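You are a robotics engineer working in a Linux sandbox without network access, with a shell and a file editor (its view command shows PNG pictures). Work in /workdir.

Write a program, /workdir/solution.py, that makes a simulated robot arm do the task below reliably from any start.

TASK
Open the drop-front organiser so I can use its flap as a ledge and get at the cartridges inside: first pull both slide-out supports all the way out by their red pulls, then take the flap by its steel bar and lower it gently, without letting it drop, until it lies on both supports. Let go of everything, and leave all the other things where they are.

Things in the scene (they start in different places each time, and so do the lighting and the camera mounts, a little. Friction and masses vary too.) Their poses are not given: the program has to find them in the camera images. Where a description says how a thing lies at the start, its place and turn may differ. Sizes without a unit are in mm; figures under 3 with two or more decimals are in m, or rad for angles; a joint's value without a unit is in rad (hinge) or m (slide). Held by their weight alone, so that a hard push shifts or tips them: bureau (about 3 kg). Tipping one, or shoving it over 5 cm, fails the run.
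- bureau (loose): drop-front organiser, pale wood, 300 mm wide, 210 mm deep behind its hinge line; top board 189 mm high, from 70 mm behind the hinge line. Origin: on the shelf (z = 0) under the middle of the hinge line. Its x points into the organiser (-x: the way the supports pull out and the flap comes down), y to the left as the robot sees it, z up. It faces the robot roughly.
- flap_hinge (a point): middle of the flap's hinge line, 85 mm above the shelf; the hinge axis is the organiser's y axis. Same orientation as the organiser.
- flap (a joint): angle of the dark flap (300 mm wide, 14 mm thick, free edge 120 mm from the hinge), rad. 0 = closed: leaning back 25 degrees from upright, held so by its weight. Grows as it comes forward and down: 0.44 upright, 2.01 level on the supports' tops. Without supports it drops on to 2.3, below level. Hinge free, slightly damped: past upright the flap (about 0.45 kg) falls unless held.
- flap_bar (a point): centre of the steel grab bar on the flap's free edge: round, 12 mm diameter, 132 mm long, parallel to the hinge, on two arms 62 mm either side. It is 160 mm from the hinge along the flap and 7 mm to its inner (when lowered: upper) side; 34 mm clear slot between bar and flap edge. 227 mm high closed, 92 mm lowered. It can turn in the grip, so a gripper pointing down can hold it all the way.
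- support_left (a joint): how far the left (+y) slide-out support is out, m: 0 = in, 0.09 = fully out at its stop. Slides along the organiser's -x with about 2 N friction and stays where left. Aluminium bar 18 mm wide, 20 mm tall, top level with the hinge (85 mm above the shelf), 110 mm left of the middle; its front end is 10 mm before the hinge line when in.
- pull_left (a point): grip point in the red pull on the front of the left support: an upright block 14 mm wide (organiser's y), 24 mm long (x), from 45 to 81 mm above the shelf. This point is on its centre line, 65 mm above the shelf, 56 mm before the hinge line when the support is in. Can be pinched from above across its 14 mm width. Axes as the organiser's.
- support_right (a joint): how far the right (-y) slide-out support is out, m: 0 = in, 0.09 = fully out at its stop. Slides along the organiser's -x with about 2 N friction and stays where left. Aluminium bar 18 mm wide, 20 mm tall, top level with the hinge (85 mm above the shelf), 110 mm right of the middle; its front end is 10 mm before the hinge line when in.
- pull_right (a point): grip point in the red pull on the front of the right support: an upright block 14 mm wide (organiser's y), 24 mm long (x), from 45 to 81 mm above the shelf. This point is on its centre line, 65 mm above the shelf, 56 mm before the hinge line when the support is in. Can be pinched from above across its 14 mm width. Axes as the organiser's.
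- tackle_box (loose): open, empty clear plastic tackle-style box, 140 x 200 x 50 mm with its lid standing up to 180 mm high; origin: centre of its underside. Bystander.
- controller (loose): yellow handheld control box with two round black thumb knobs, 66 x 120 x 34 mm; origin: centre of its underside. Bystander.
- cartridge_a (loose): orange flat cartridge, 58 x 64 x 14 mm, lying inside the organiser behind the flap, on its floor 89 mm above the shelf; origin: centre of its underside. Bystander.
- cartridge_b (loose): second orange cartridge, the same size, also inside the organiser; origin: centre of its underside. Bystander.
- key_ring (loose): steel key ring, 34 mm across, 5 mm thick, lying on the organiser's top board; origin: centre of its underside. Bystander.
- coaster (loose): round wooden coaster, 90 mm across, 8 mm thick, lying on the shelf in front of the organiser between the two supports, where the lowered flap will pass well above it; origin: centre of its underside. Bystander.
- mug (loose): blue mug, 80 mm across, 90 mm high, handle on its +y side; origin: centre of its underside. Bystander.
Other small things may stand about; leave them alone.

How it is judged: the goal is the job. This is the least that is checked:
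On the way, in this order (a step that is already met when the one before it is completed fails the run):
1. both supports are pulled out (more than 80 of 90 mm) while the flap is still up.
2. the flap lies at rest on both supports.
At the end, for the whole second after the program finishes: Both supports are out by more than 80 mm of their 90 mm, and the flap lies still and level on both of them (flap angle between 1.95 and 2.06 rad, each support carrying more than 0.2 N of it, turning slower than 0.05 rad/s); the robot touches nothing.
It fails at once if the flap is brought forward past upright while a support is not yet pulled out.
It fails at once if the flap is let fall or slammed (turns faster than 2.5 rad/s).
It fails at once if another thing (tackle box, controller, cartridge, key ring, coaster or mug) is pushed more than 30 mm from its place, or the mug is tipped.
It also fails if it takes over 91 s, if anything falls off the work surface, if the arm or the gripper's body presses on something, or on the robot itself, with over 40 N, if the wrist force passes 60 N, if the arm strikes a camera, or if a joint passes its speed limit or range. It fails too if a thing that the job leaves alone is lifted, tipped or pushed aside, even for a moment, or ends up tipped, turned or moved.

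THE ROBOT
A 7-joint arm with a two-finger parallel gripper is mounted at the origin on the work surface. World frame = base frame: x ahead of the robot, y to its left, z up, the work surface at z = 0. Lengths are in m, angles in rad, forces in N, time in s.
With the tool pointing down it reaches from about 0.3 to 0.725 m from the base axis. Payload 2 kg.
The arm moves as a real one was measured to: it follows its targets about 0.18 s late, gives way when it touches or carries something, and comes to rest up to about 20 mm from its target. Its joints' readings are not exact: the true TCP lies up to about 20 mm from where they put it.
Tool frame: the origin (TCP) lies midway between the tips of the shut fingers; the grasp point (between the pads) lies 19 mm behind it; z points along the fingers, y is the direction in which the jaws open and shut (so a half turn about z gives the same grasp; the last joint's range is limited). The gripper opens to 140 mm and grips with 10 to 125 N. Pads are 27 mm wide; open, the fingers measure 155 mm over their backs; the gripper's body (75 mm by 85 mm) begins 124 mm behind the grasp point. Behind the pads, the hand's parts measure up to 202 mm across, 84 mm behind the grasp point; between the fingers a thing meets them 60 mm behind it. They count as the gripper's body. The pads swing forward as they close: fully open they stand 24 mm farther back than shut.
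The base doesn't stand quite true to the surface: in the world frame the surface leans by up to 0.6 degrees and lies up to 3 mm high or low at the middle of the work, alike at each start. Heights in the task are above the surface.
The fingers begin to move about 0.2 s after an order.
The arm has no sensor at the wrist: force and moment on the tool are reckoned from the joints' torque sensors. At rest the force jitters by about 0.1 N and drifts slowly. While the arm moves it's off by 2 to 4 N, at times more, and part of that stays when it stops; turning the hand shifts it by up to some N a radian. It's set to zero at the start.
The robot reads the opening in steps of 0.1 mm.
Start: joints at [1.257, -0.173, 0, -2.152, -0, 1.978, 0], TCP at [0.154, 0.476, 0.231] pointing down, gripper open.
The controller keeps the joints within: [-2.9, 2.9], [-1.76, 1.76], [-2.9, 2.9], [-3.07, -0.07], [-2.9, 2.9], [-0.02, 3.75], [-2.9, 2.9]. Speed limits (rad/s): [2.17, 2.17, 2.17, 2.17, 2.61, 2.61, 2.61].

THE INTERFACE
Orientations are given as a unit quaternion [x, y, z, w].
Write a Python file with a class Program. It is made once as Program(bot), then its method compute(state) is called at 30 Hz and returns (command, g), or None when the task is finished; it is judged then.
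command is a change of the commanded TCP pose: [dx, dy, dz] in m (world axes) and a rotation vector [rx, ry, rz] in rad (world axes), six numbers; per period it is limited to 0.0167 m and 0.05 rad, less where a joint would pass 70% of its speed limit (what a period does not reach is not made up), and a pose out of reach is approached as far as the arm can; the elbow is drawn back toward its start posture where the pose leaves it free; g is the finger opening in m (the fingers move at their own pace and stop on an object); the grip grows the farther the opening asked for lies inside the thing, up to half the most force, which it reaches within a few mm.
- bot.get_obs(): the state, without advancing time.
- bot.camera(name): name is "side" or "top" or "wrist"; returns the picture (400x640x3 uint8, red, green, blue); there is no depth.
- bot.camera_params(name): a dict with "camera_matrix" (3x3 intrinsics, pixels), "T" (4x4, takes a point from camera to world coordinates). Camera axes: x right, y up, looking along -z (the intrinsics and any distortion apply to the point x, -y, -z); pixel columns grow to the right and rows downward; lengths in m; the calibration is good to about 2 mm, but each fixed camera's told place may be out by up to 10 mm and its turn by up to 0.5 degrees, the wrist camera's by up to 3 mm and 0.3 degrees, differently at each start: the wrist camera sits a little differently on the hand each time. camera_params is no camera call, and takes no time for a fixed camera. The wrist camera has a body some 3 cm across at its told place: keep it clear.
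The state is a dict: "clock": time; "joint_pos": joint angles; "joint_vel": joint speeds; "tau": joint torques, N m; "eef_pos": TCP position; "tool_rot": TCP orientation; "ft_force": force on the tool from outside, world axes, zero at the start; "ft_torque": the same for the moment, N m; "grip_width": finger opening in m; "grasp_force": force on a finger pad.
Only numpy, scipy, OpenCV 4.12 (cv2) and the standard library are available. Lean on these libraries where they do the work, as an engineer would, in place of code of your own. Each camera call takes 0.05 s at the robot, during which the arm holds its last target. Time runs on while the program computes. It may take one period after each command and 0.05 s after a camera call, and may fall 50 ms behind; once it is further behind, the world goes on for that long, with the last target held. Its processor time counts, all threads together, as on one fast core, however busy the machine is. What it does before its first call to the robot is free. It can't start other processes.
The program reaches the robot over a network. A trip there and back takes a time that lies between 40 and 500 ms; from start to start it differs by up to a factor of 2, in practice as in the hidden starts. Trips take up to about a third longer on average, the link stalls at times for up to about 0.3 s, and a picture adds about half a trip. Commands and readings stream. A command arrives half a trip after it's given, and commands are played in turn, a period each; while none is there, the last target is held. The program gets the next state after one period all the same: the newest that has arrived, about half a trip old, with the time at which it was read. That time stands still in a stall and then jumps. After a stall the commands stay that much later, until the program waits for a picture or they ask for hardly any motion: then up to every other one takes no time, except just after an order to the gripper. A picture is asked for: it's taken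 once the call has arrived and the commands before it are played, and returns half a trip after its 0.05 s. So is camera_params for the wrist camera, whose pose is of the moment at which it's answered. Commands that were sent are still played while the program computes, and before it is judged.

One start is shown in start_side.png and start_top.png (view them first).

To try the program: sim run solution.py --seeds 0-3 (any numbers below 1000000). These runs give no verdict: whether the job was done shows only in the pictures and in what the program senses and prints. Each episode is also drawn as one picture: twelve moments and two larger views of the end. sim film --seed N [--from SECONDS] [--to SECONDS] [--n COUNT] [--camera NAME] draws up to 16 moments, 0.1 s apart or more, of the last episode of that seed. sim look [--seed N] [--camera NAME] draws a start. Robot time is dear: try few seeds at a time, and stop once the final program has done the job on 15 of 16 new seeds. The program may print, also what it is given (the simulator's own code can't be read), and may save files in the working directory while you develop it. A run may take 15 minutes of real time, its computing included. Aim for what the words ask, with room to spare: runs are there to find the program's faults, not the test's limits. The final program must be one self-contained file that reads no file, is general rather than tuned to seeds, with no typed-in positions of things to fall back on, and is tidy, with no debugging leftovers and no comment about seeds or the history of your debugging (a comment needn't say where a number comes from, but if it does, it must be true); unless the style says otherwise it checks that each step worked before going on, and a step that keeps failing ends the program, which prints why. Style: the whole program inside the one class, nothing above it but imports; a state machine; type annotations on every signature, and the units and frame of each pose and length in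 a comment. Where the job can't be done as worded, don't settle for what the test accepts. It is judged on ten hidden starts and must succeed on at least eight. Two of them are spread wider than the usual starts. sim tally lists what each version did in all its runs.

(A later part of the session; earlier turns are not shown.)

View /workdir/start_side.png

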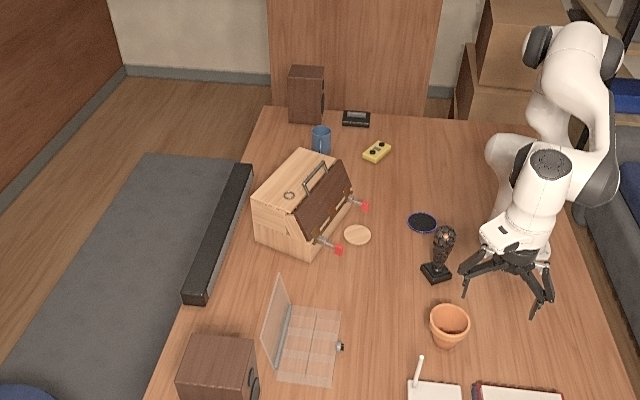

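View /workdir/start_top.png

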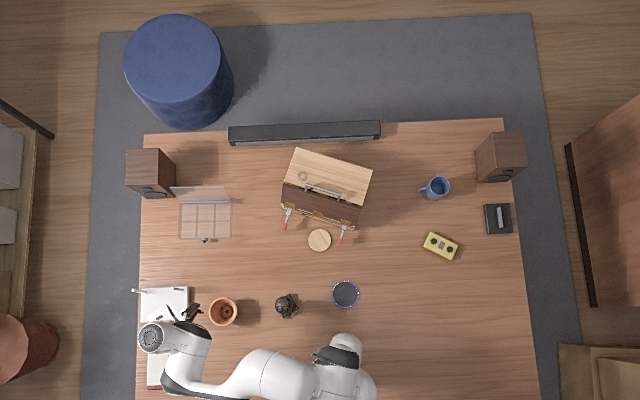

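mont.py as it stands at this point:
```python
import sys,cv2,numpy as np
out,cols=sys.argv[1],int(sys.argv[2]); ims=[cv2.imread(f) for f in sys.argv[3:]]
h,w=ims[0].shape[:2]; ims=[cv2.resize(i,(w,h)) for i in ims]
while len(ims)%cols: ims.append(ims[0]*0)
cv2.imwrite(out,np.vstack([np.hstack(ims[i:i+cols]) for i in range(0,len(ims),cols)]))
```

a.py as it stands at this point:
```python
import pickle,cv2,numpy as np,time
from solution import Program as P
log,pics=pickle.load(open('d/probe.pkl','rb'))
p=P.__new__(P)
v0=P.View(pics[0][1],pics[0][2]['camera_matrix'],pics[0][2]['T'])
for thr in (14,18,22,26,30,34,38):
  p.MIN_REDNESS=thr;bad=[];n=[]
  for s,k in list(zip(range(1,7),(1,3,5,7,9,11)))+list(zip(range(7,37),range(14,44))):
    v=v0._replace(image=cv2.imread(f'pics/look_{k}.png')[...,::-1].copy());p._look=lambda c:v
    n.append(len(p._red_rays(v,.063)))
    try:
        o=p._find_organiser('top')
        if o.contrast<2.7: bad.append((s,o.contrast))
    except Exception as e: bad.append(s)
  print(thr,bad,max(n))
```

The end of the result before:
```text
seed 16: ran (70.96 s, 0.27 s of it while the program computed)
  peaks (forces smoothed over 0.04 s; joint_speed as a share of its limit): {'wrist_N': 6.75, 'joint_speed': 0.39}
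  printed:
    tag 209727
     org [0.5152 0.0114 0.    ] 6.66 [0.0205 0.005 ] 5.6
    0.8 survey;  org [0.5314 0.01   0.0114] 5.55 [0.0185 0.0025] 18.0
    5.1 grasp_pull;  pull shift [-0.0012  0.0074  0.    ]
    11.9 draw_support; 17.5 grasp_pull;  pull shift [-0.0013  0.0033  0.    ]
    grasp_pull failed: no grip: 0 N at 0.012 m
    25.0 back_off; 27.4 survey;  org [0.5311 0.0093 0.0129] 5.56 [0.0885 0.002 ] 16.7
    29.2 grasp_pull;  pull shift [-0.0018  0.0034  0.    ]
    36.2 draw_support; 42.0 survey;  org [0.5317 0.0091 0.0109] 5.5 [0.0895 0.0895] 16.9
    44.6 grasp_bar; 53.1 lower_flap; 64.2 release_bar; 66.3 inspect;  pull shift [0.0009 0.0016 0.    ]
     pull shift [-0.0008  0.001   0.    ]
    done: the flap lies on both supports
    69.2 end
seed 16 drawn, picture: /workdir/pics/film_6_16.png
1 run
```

```bash
cd /workdir; sim run solution.py --seeds 100-103
```

```text
seed 100: ran (59.56 s, 0.21 s of it while the program computed)
  peaks (forces smoothed over 0.04 s; joint_speed as a share of its limit): {'wrist_N': 5.37, 'joint_speed': 0.41}
  printed:
    done: the flap lies on both supports
seed 101: ran (61.41 s, 0.2 s of it while the program computed)
  peaks (forces smoothed over 0.04 s; joint_speed as a share of its limit): {'wrist_N': 6.86, 'joint_speed': 0.41}
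  printed:
    done: the flap lies on both supports
seed 102: ran (59.51 s, 0.25 s of it while the program computed)
  peaks (forces smoothed over 0.04 s; joint_speed as a share of its limit): {'wrist_N': 7.28, 'joint_speed': 0.39}
  printed:
    done: the flap lies on both supports
seed 103: ran (58.17 s, 0.11 s of it while the program computed)
  peaks (forces smoothed over 0.04 s; joint_speed as a share of its limit): {'wrist_N': 6.4, 'joint_speed': 0.4}
  printed:
    done: the flap lies on both supports
seed 100 drawn, picture: /workdir/pics/film_10_100.png
seed 101 drawn, picture: /workdir/pics/film_10_101.png
seed 102 drawn, picture: /workdir/pics/film_10_102.png
seed 103 drawn, picture: /workdir/pics/film_10_103.png
4 run
```

```bash
cd /workdir; python3 mont.py m.png 2 pics/film_10_10{0,1,2,3}.png; sim film --seed 102 --from 50.5 --to 56.5 --n 16 --camera wrist
```

View /workdir/m.png

```text
picture: /workdir/pics/part_1_102.png
```

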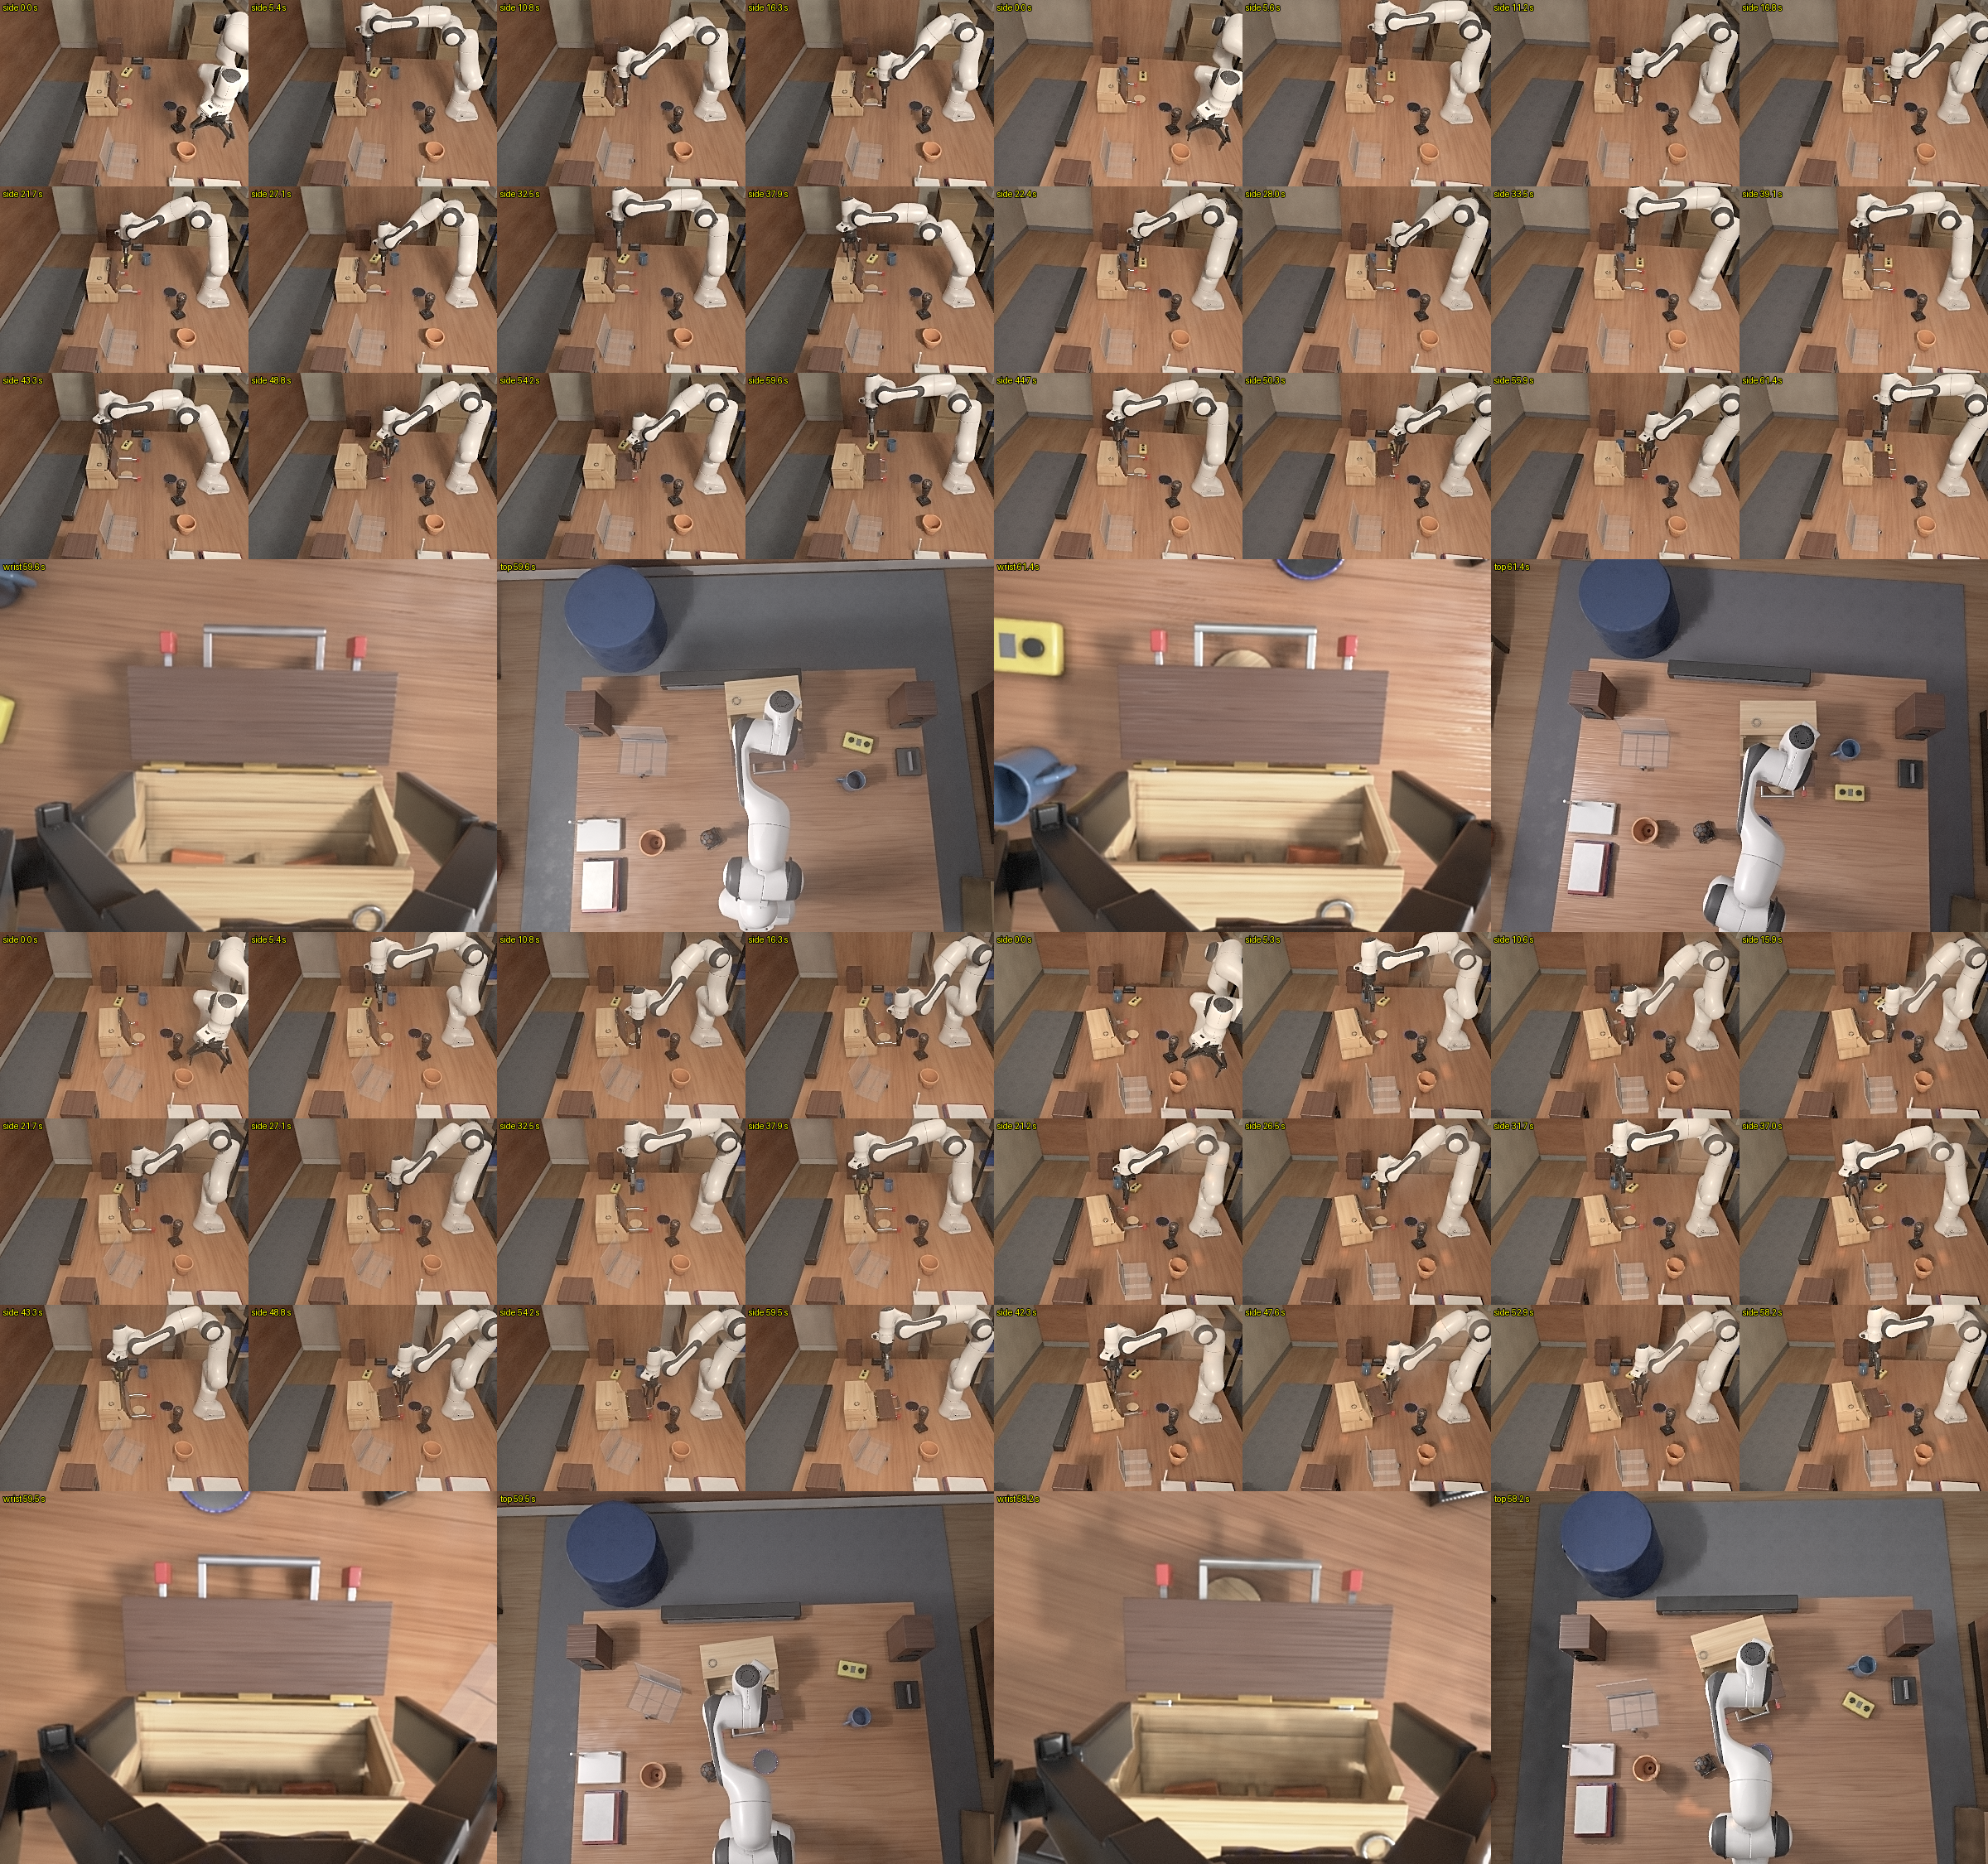

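View /workdir/pics/part_1_102.png

```bash
cd /workdir; sim film --seed 102 --from 52.6 --to 55.6 --n 16 --camera side
```

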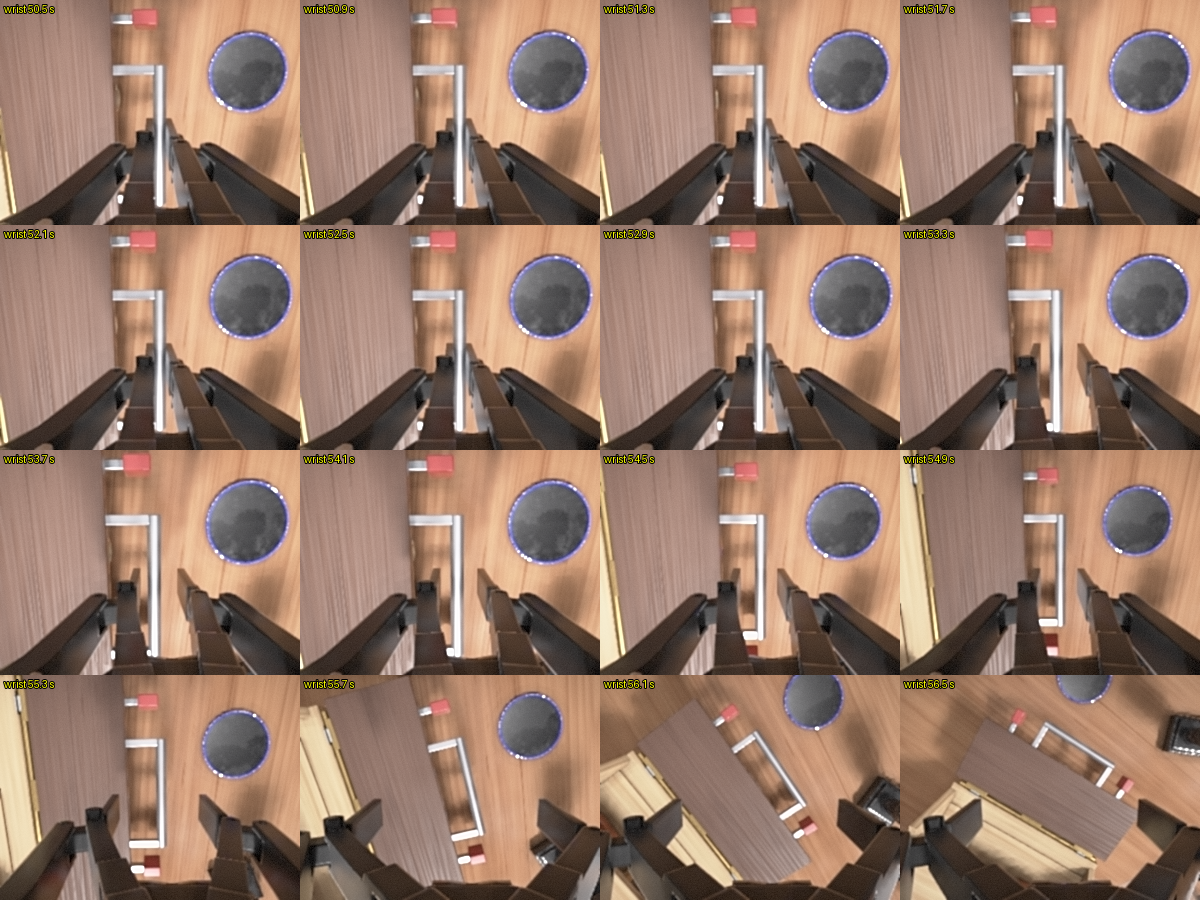

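```text
picture: /workdir/pics/part_2_102.png
```

```bash
cd /workdir; sim run solution.py --seeds 104-109
```

```text
seed 104: ran (59.23 s, 0.12 s of it while the program computed)
  peaks (forces smoothed over 0.04 s; joint_speed as a share of its limit): {'wrist_N': 6.9, 'joint_speed': 0.42}
  printed:
    done: the flap lies on both supports
seed 105: ran (59.46 s, 0.12 s of it while the program computed)
  peaks (forces smoothed over 0.04 s; joint_speed as a share of its limit): {'wrist_N': 5.67, 'joint_speed': 0.39}
  printed:
    done: the flap lies on both supports
seed 106: ran (60.63 s, 0.15 s of it while the program computed)
  peaks (forces smoothed over 0.04 s; joint_speed as a share of its limit): {'wrist_N': 6.69, 'joint_speed': 0.4}
  printed:
    done: the flap lies on both supports
seed 107: ran (60.73 s, 0.32 s of it while the program computed)
  peaks (forces smoothed over 0.04 s; joint_speed as a share of its limit): {'wrist_N': 5.72, 'joint_speed': 0.41}
  printed:
    done: the flap lies on both supports
seed 108: ran (61.23 s, 0.09 s of it while the program computed)
  peaks (forces smoothed over 0.04 s; joint_speed as a share of its limit): {'wrist_N': 6.49, 'joint_speed': 0.39}
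  printed:
    done: the flap lies on both supports
seed 109: ran (60.54 s, 0.17 s of it while the program computed)
  peaks (forces smoothed over 0.04 s; joint_speed as a share of its limit): {'wrist_N': 5.8, 'joint_speed': 0.39}
  printed:
    done: the flap lies on both supports
seed 104 drawn, picture: /workdir/pics/film_16_104.png
seed 105 drawn, picture: /workdir/pics/film_16_105.png
seed 106 drawn, picture: /workdir/pics/film_16_106.png
seed 107 drawn, picture: /workdir/pics/film_16_107.png
seed 108 drawn, picture: /workdir/pics/film_16_108.png
seed 109 drawn, picture: /workdir/pics/film_16_109.png
6 run
```

```bash
cd /workdir; sim run solution.py --seeds 110-115; python3 - <<'E'
import cv2,glob,numpy as np
t=[]
for s in range(104,116):
    im=cv2.imread(glob.glob(f'pics/film_*_{s}.png')[0])
    t.append(np.hstack([im[:225,:300],im[450:675,900:],cv2.resize(im[675:,:600],(300,225),interpolation=cv2.INTER_AREA)]))
cv2.imwrite('m.png',np.vstack([np.hstack(t[i:i+2]) for i in range(0,12,2)]))
E
sim tally
```

View /workdir/m.png

```text
seed 110: ran (62.24 s, 0.12 s of it while the program computed)
  peaks (forces smoothed over 0.04 s; joint_speed as a share of its limit): {'wrist_N': 7.05, 'joint_speed': 0.42}
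  printed:
    done: the flap lies on both supports
seed 111: ran (59.28 s, 0.12 s of it while the program computed)
  peaks (forces smoothed over 0.04 s; joint_speed as a share of its limit): {'wrist_N': 5.98, 'joint_speed': 0.4}
  printed:
    done: the flap lies on both supports
seed 112: ran (60.23 s, 0.17 s of it while the program computed)
  peaks (forces smoothed over 0.04 s; joint_speed as a share of its limit): {'wrist_N': 7.82, 'joint_speed': 0.43}
  printed:
    done: the flap lies on both supports
seed 113: ran (59.42 s, 0.17 s of it while the program computed)
  peaks (forces smoothed over 0.04 s; joint_speed as a share of its limit): {'wrist_N': 6.39, 'joint_speed': 0.39}
  printed:
    done: the flap lies on both supports
seed 114: ran (61.39 s, 0.12 s of it while the program computed)
  peaks (forces smoothed over 0.04 s; joint_speed as a share of its limit): {'wrist_N': 6.24, 'joint_speed': 0.42}
  printed:
    done: the flap lies on both supports
seed 115: ran (57.47 s, 0.07 s of it while the program computed)
  peaks (forces smoothed over 0.04 s; joint_speed as a share of its limit): {'wrist_N': 5.94, 'joint_speed': 0.41}
  printed:
    done: the flap lies on both supports
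seed 110 drawn, picture: /workdir/pics/film_22_110.png
seed 111 drawn, picture: /workdir/pics/film_22_111.png
seed 112 drawn, picture: /workdir/pics/film_22_112.png
seed 113 drawn, picture: /workdir/pics/film_22_113.png
seed 114 drawn, picture: /workdir/pics/film_22_114.png
seed 115 drawn, picture: /workdir/pics/film_22_115.png
6 run
version 1, probe.py: 1 runs, on seeds 3; peak wrist force 1 N, highest fall 0 mm, largest shift of a thing to be left alone 0 mm
version 2, dev.py: 1 runs, on seeds 3; peak wrist force 6 N, highest fall 0 mm, largest shift of a thing to be left alone 0 mm
version 3, dev.py: 3 runs, on seeds 2,8,31; peak wrist force 7 N, highest fall 0 mm, largest shift of a thing to be left alone 1 mm
version 4, fault.py: 1 runs, on seeds 16; peak wrist force 7 N, highest fall 0 mm, largest shift of a thing to be left alone 0 mm
version 5, solution.py as it stands: 16 runs, on seeds 100-115; peak wrist force 8 N, highest fall 0 mm, largest shift of a thing to be left alone 3 mm
```

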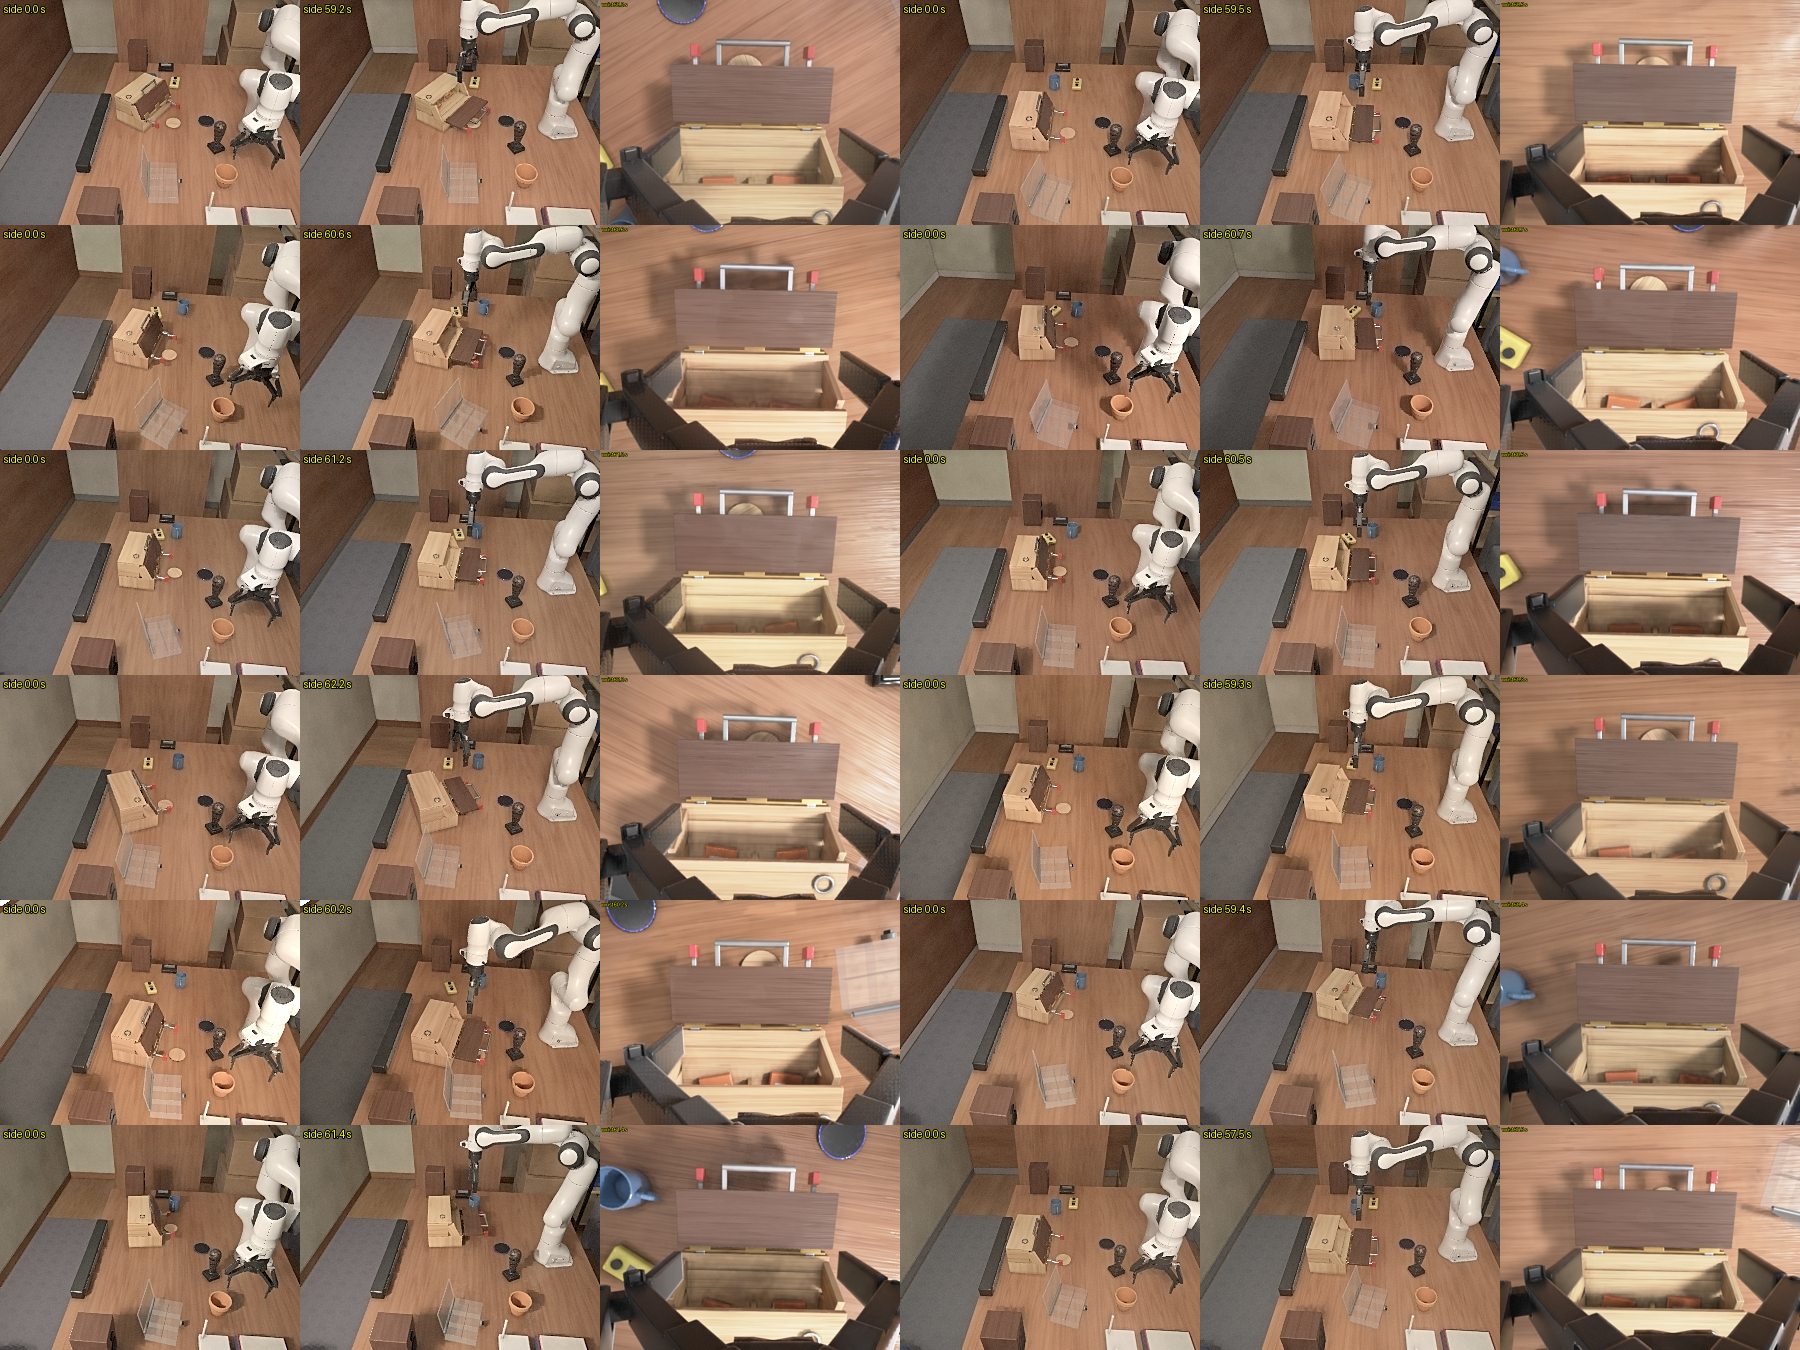

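```bash
cd /workdir; cat > a.py <<'E'
import subprocess,cv2,numpy as np
t=[]
for s in range(100,116):
    f=subprocess.run(f'sim film --seed {s} --from 0 --to 57.4 --n 2 --camera side',shell=True,capture_output=True,text=True).stdout.split()[-1]
    im=cv2.imread(f);h,w=im.shape[:2]
    if s==100: print(im.shape)
    W=h*4//3;a,b=im[:,:W],im[:,W:2*W]
    d=np.clip(128+3*(b.astype(int)-a),0,255).astype('u1')[int(h*.25):int(h*.95),int(W*.25):int(W*.85)]
    d=cv2.resize(d,(480,420),interpolation=cv2.INTER_CUBIC);cv2.putText(d,str(s),(5,25),0,.9,(0,255,255),2);t.append(d)
cv2.imwrite('m.png',np.vstack([np.hstack(t[i:i+4]) for i in range(0,16,4)]))
E
python3 a.py
```

View /workdir/m.png

```text
(450, 1200, 3)
```

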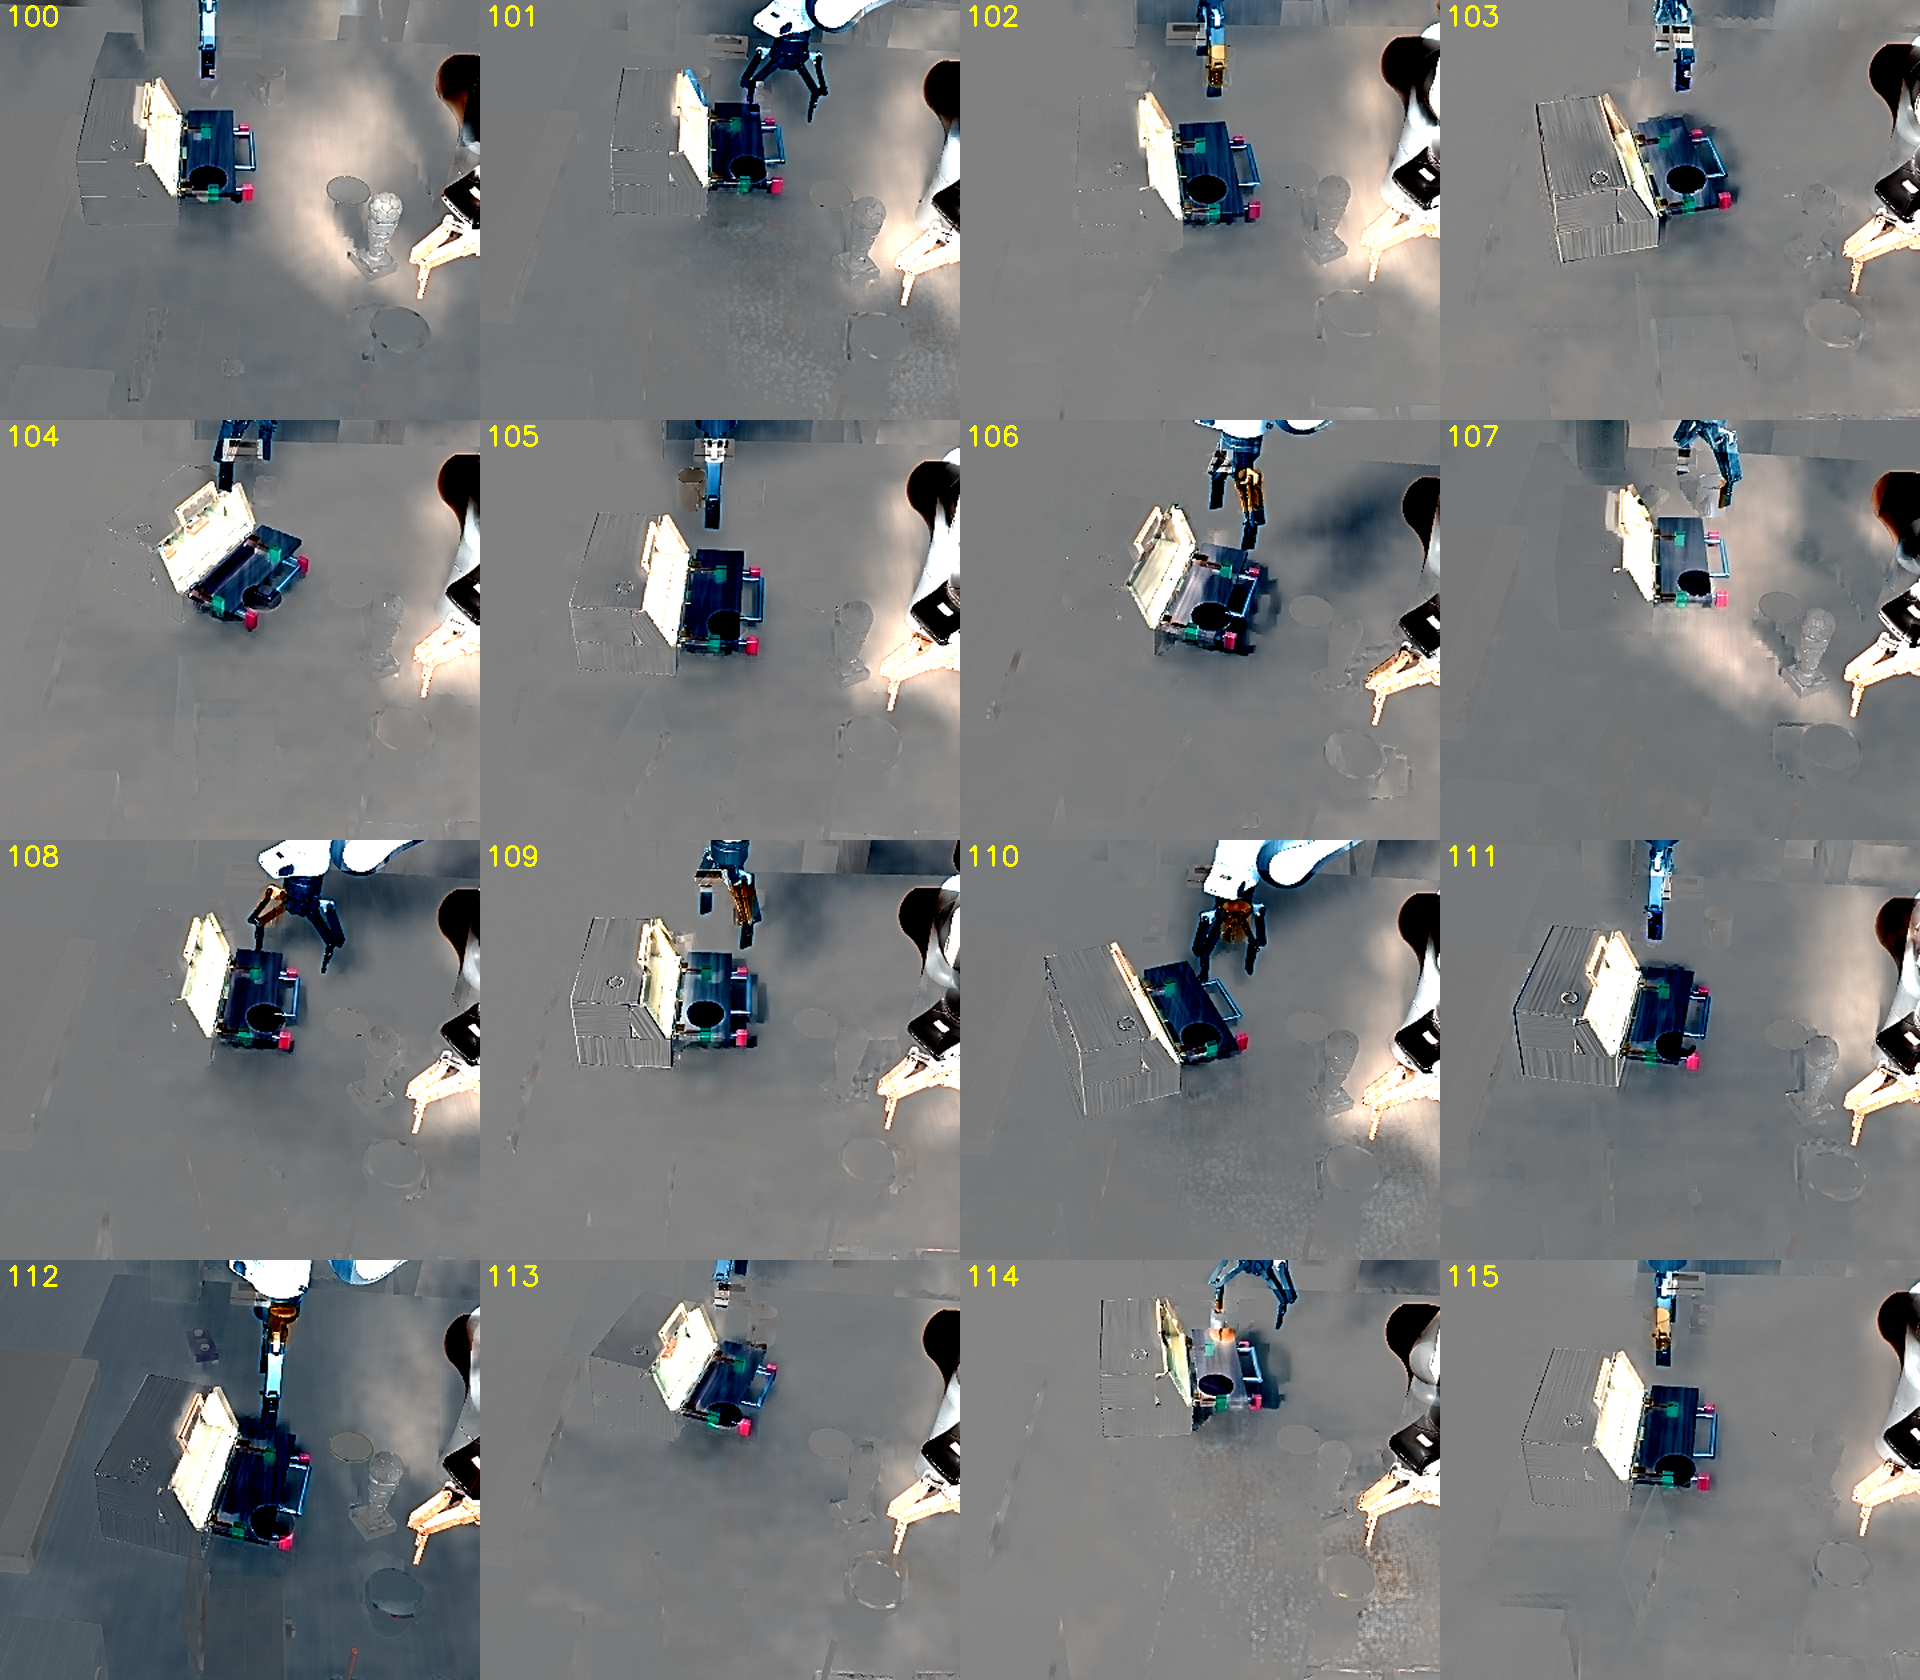

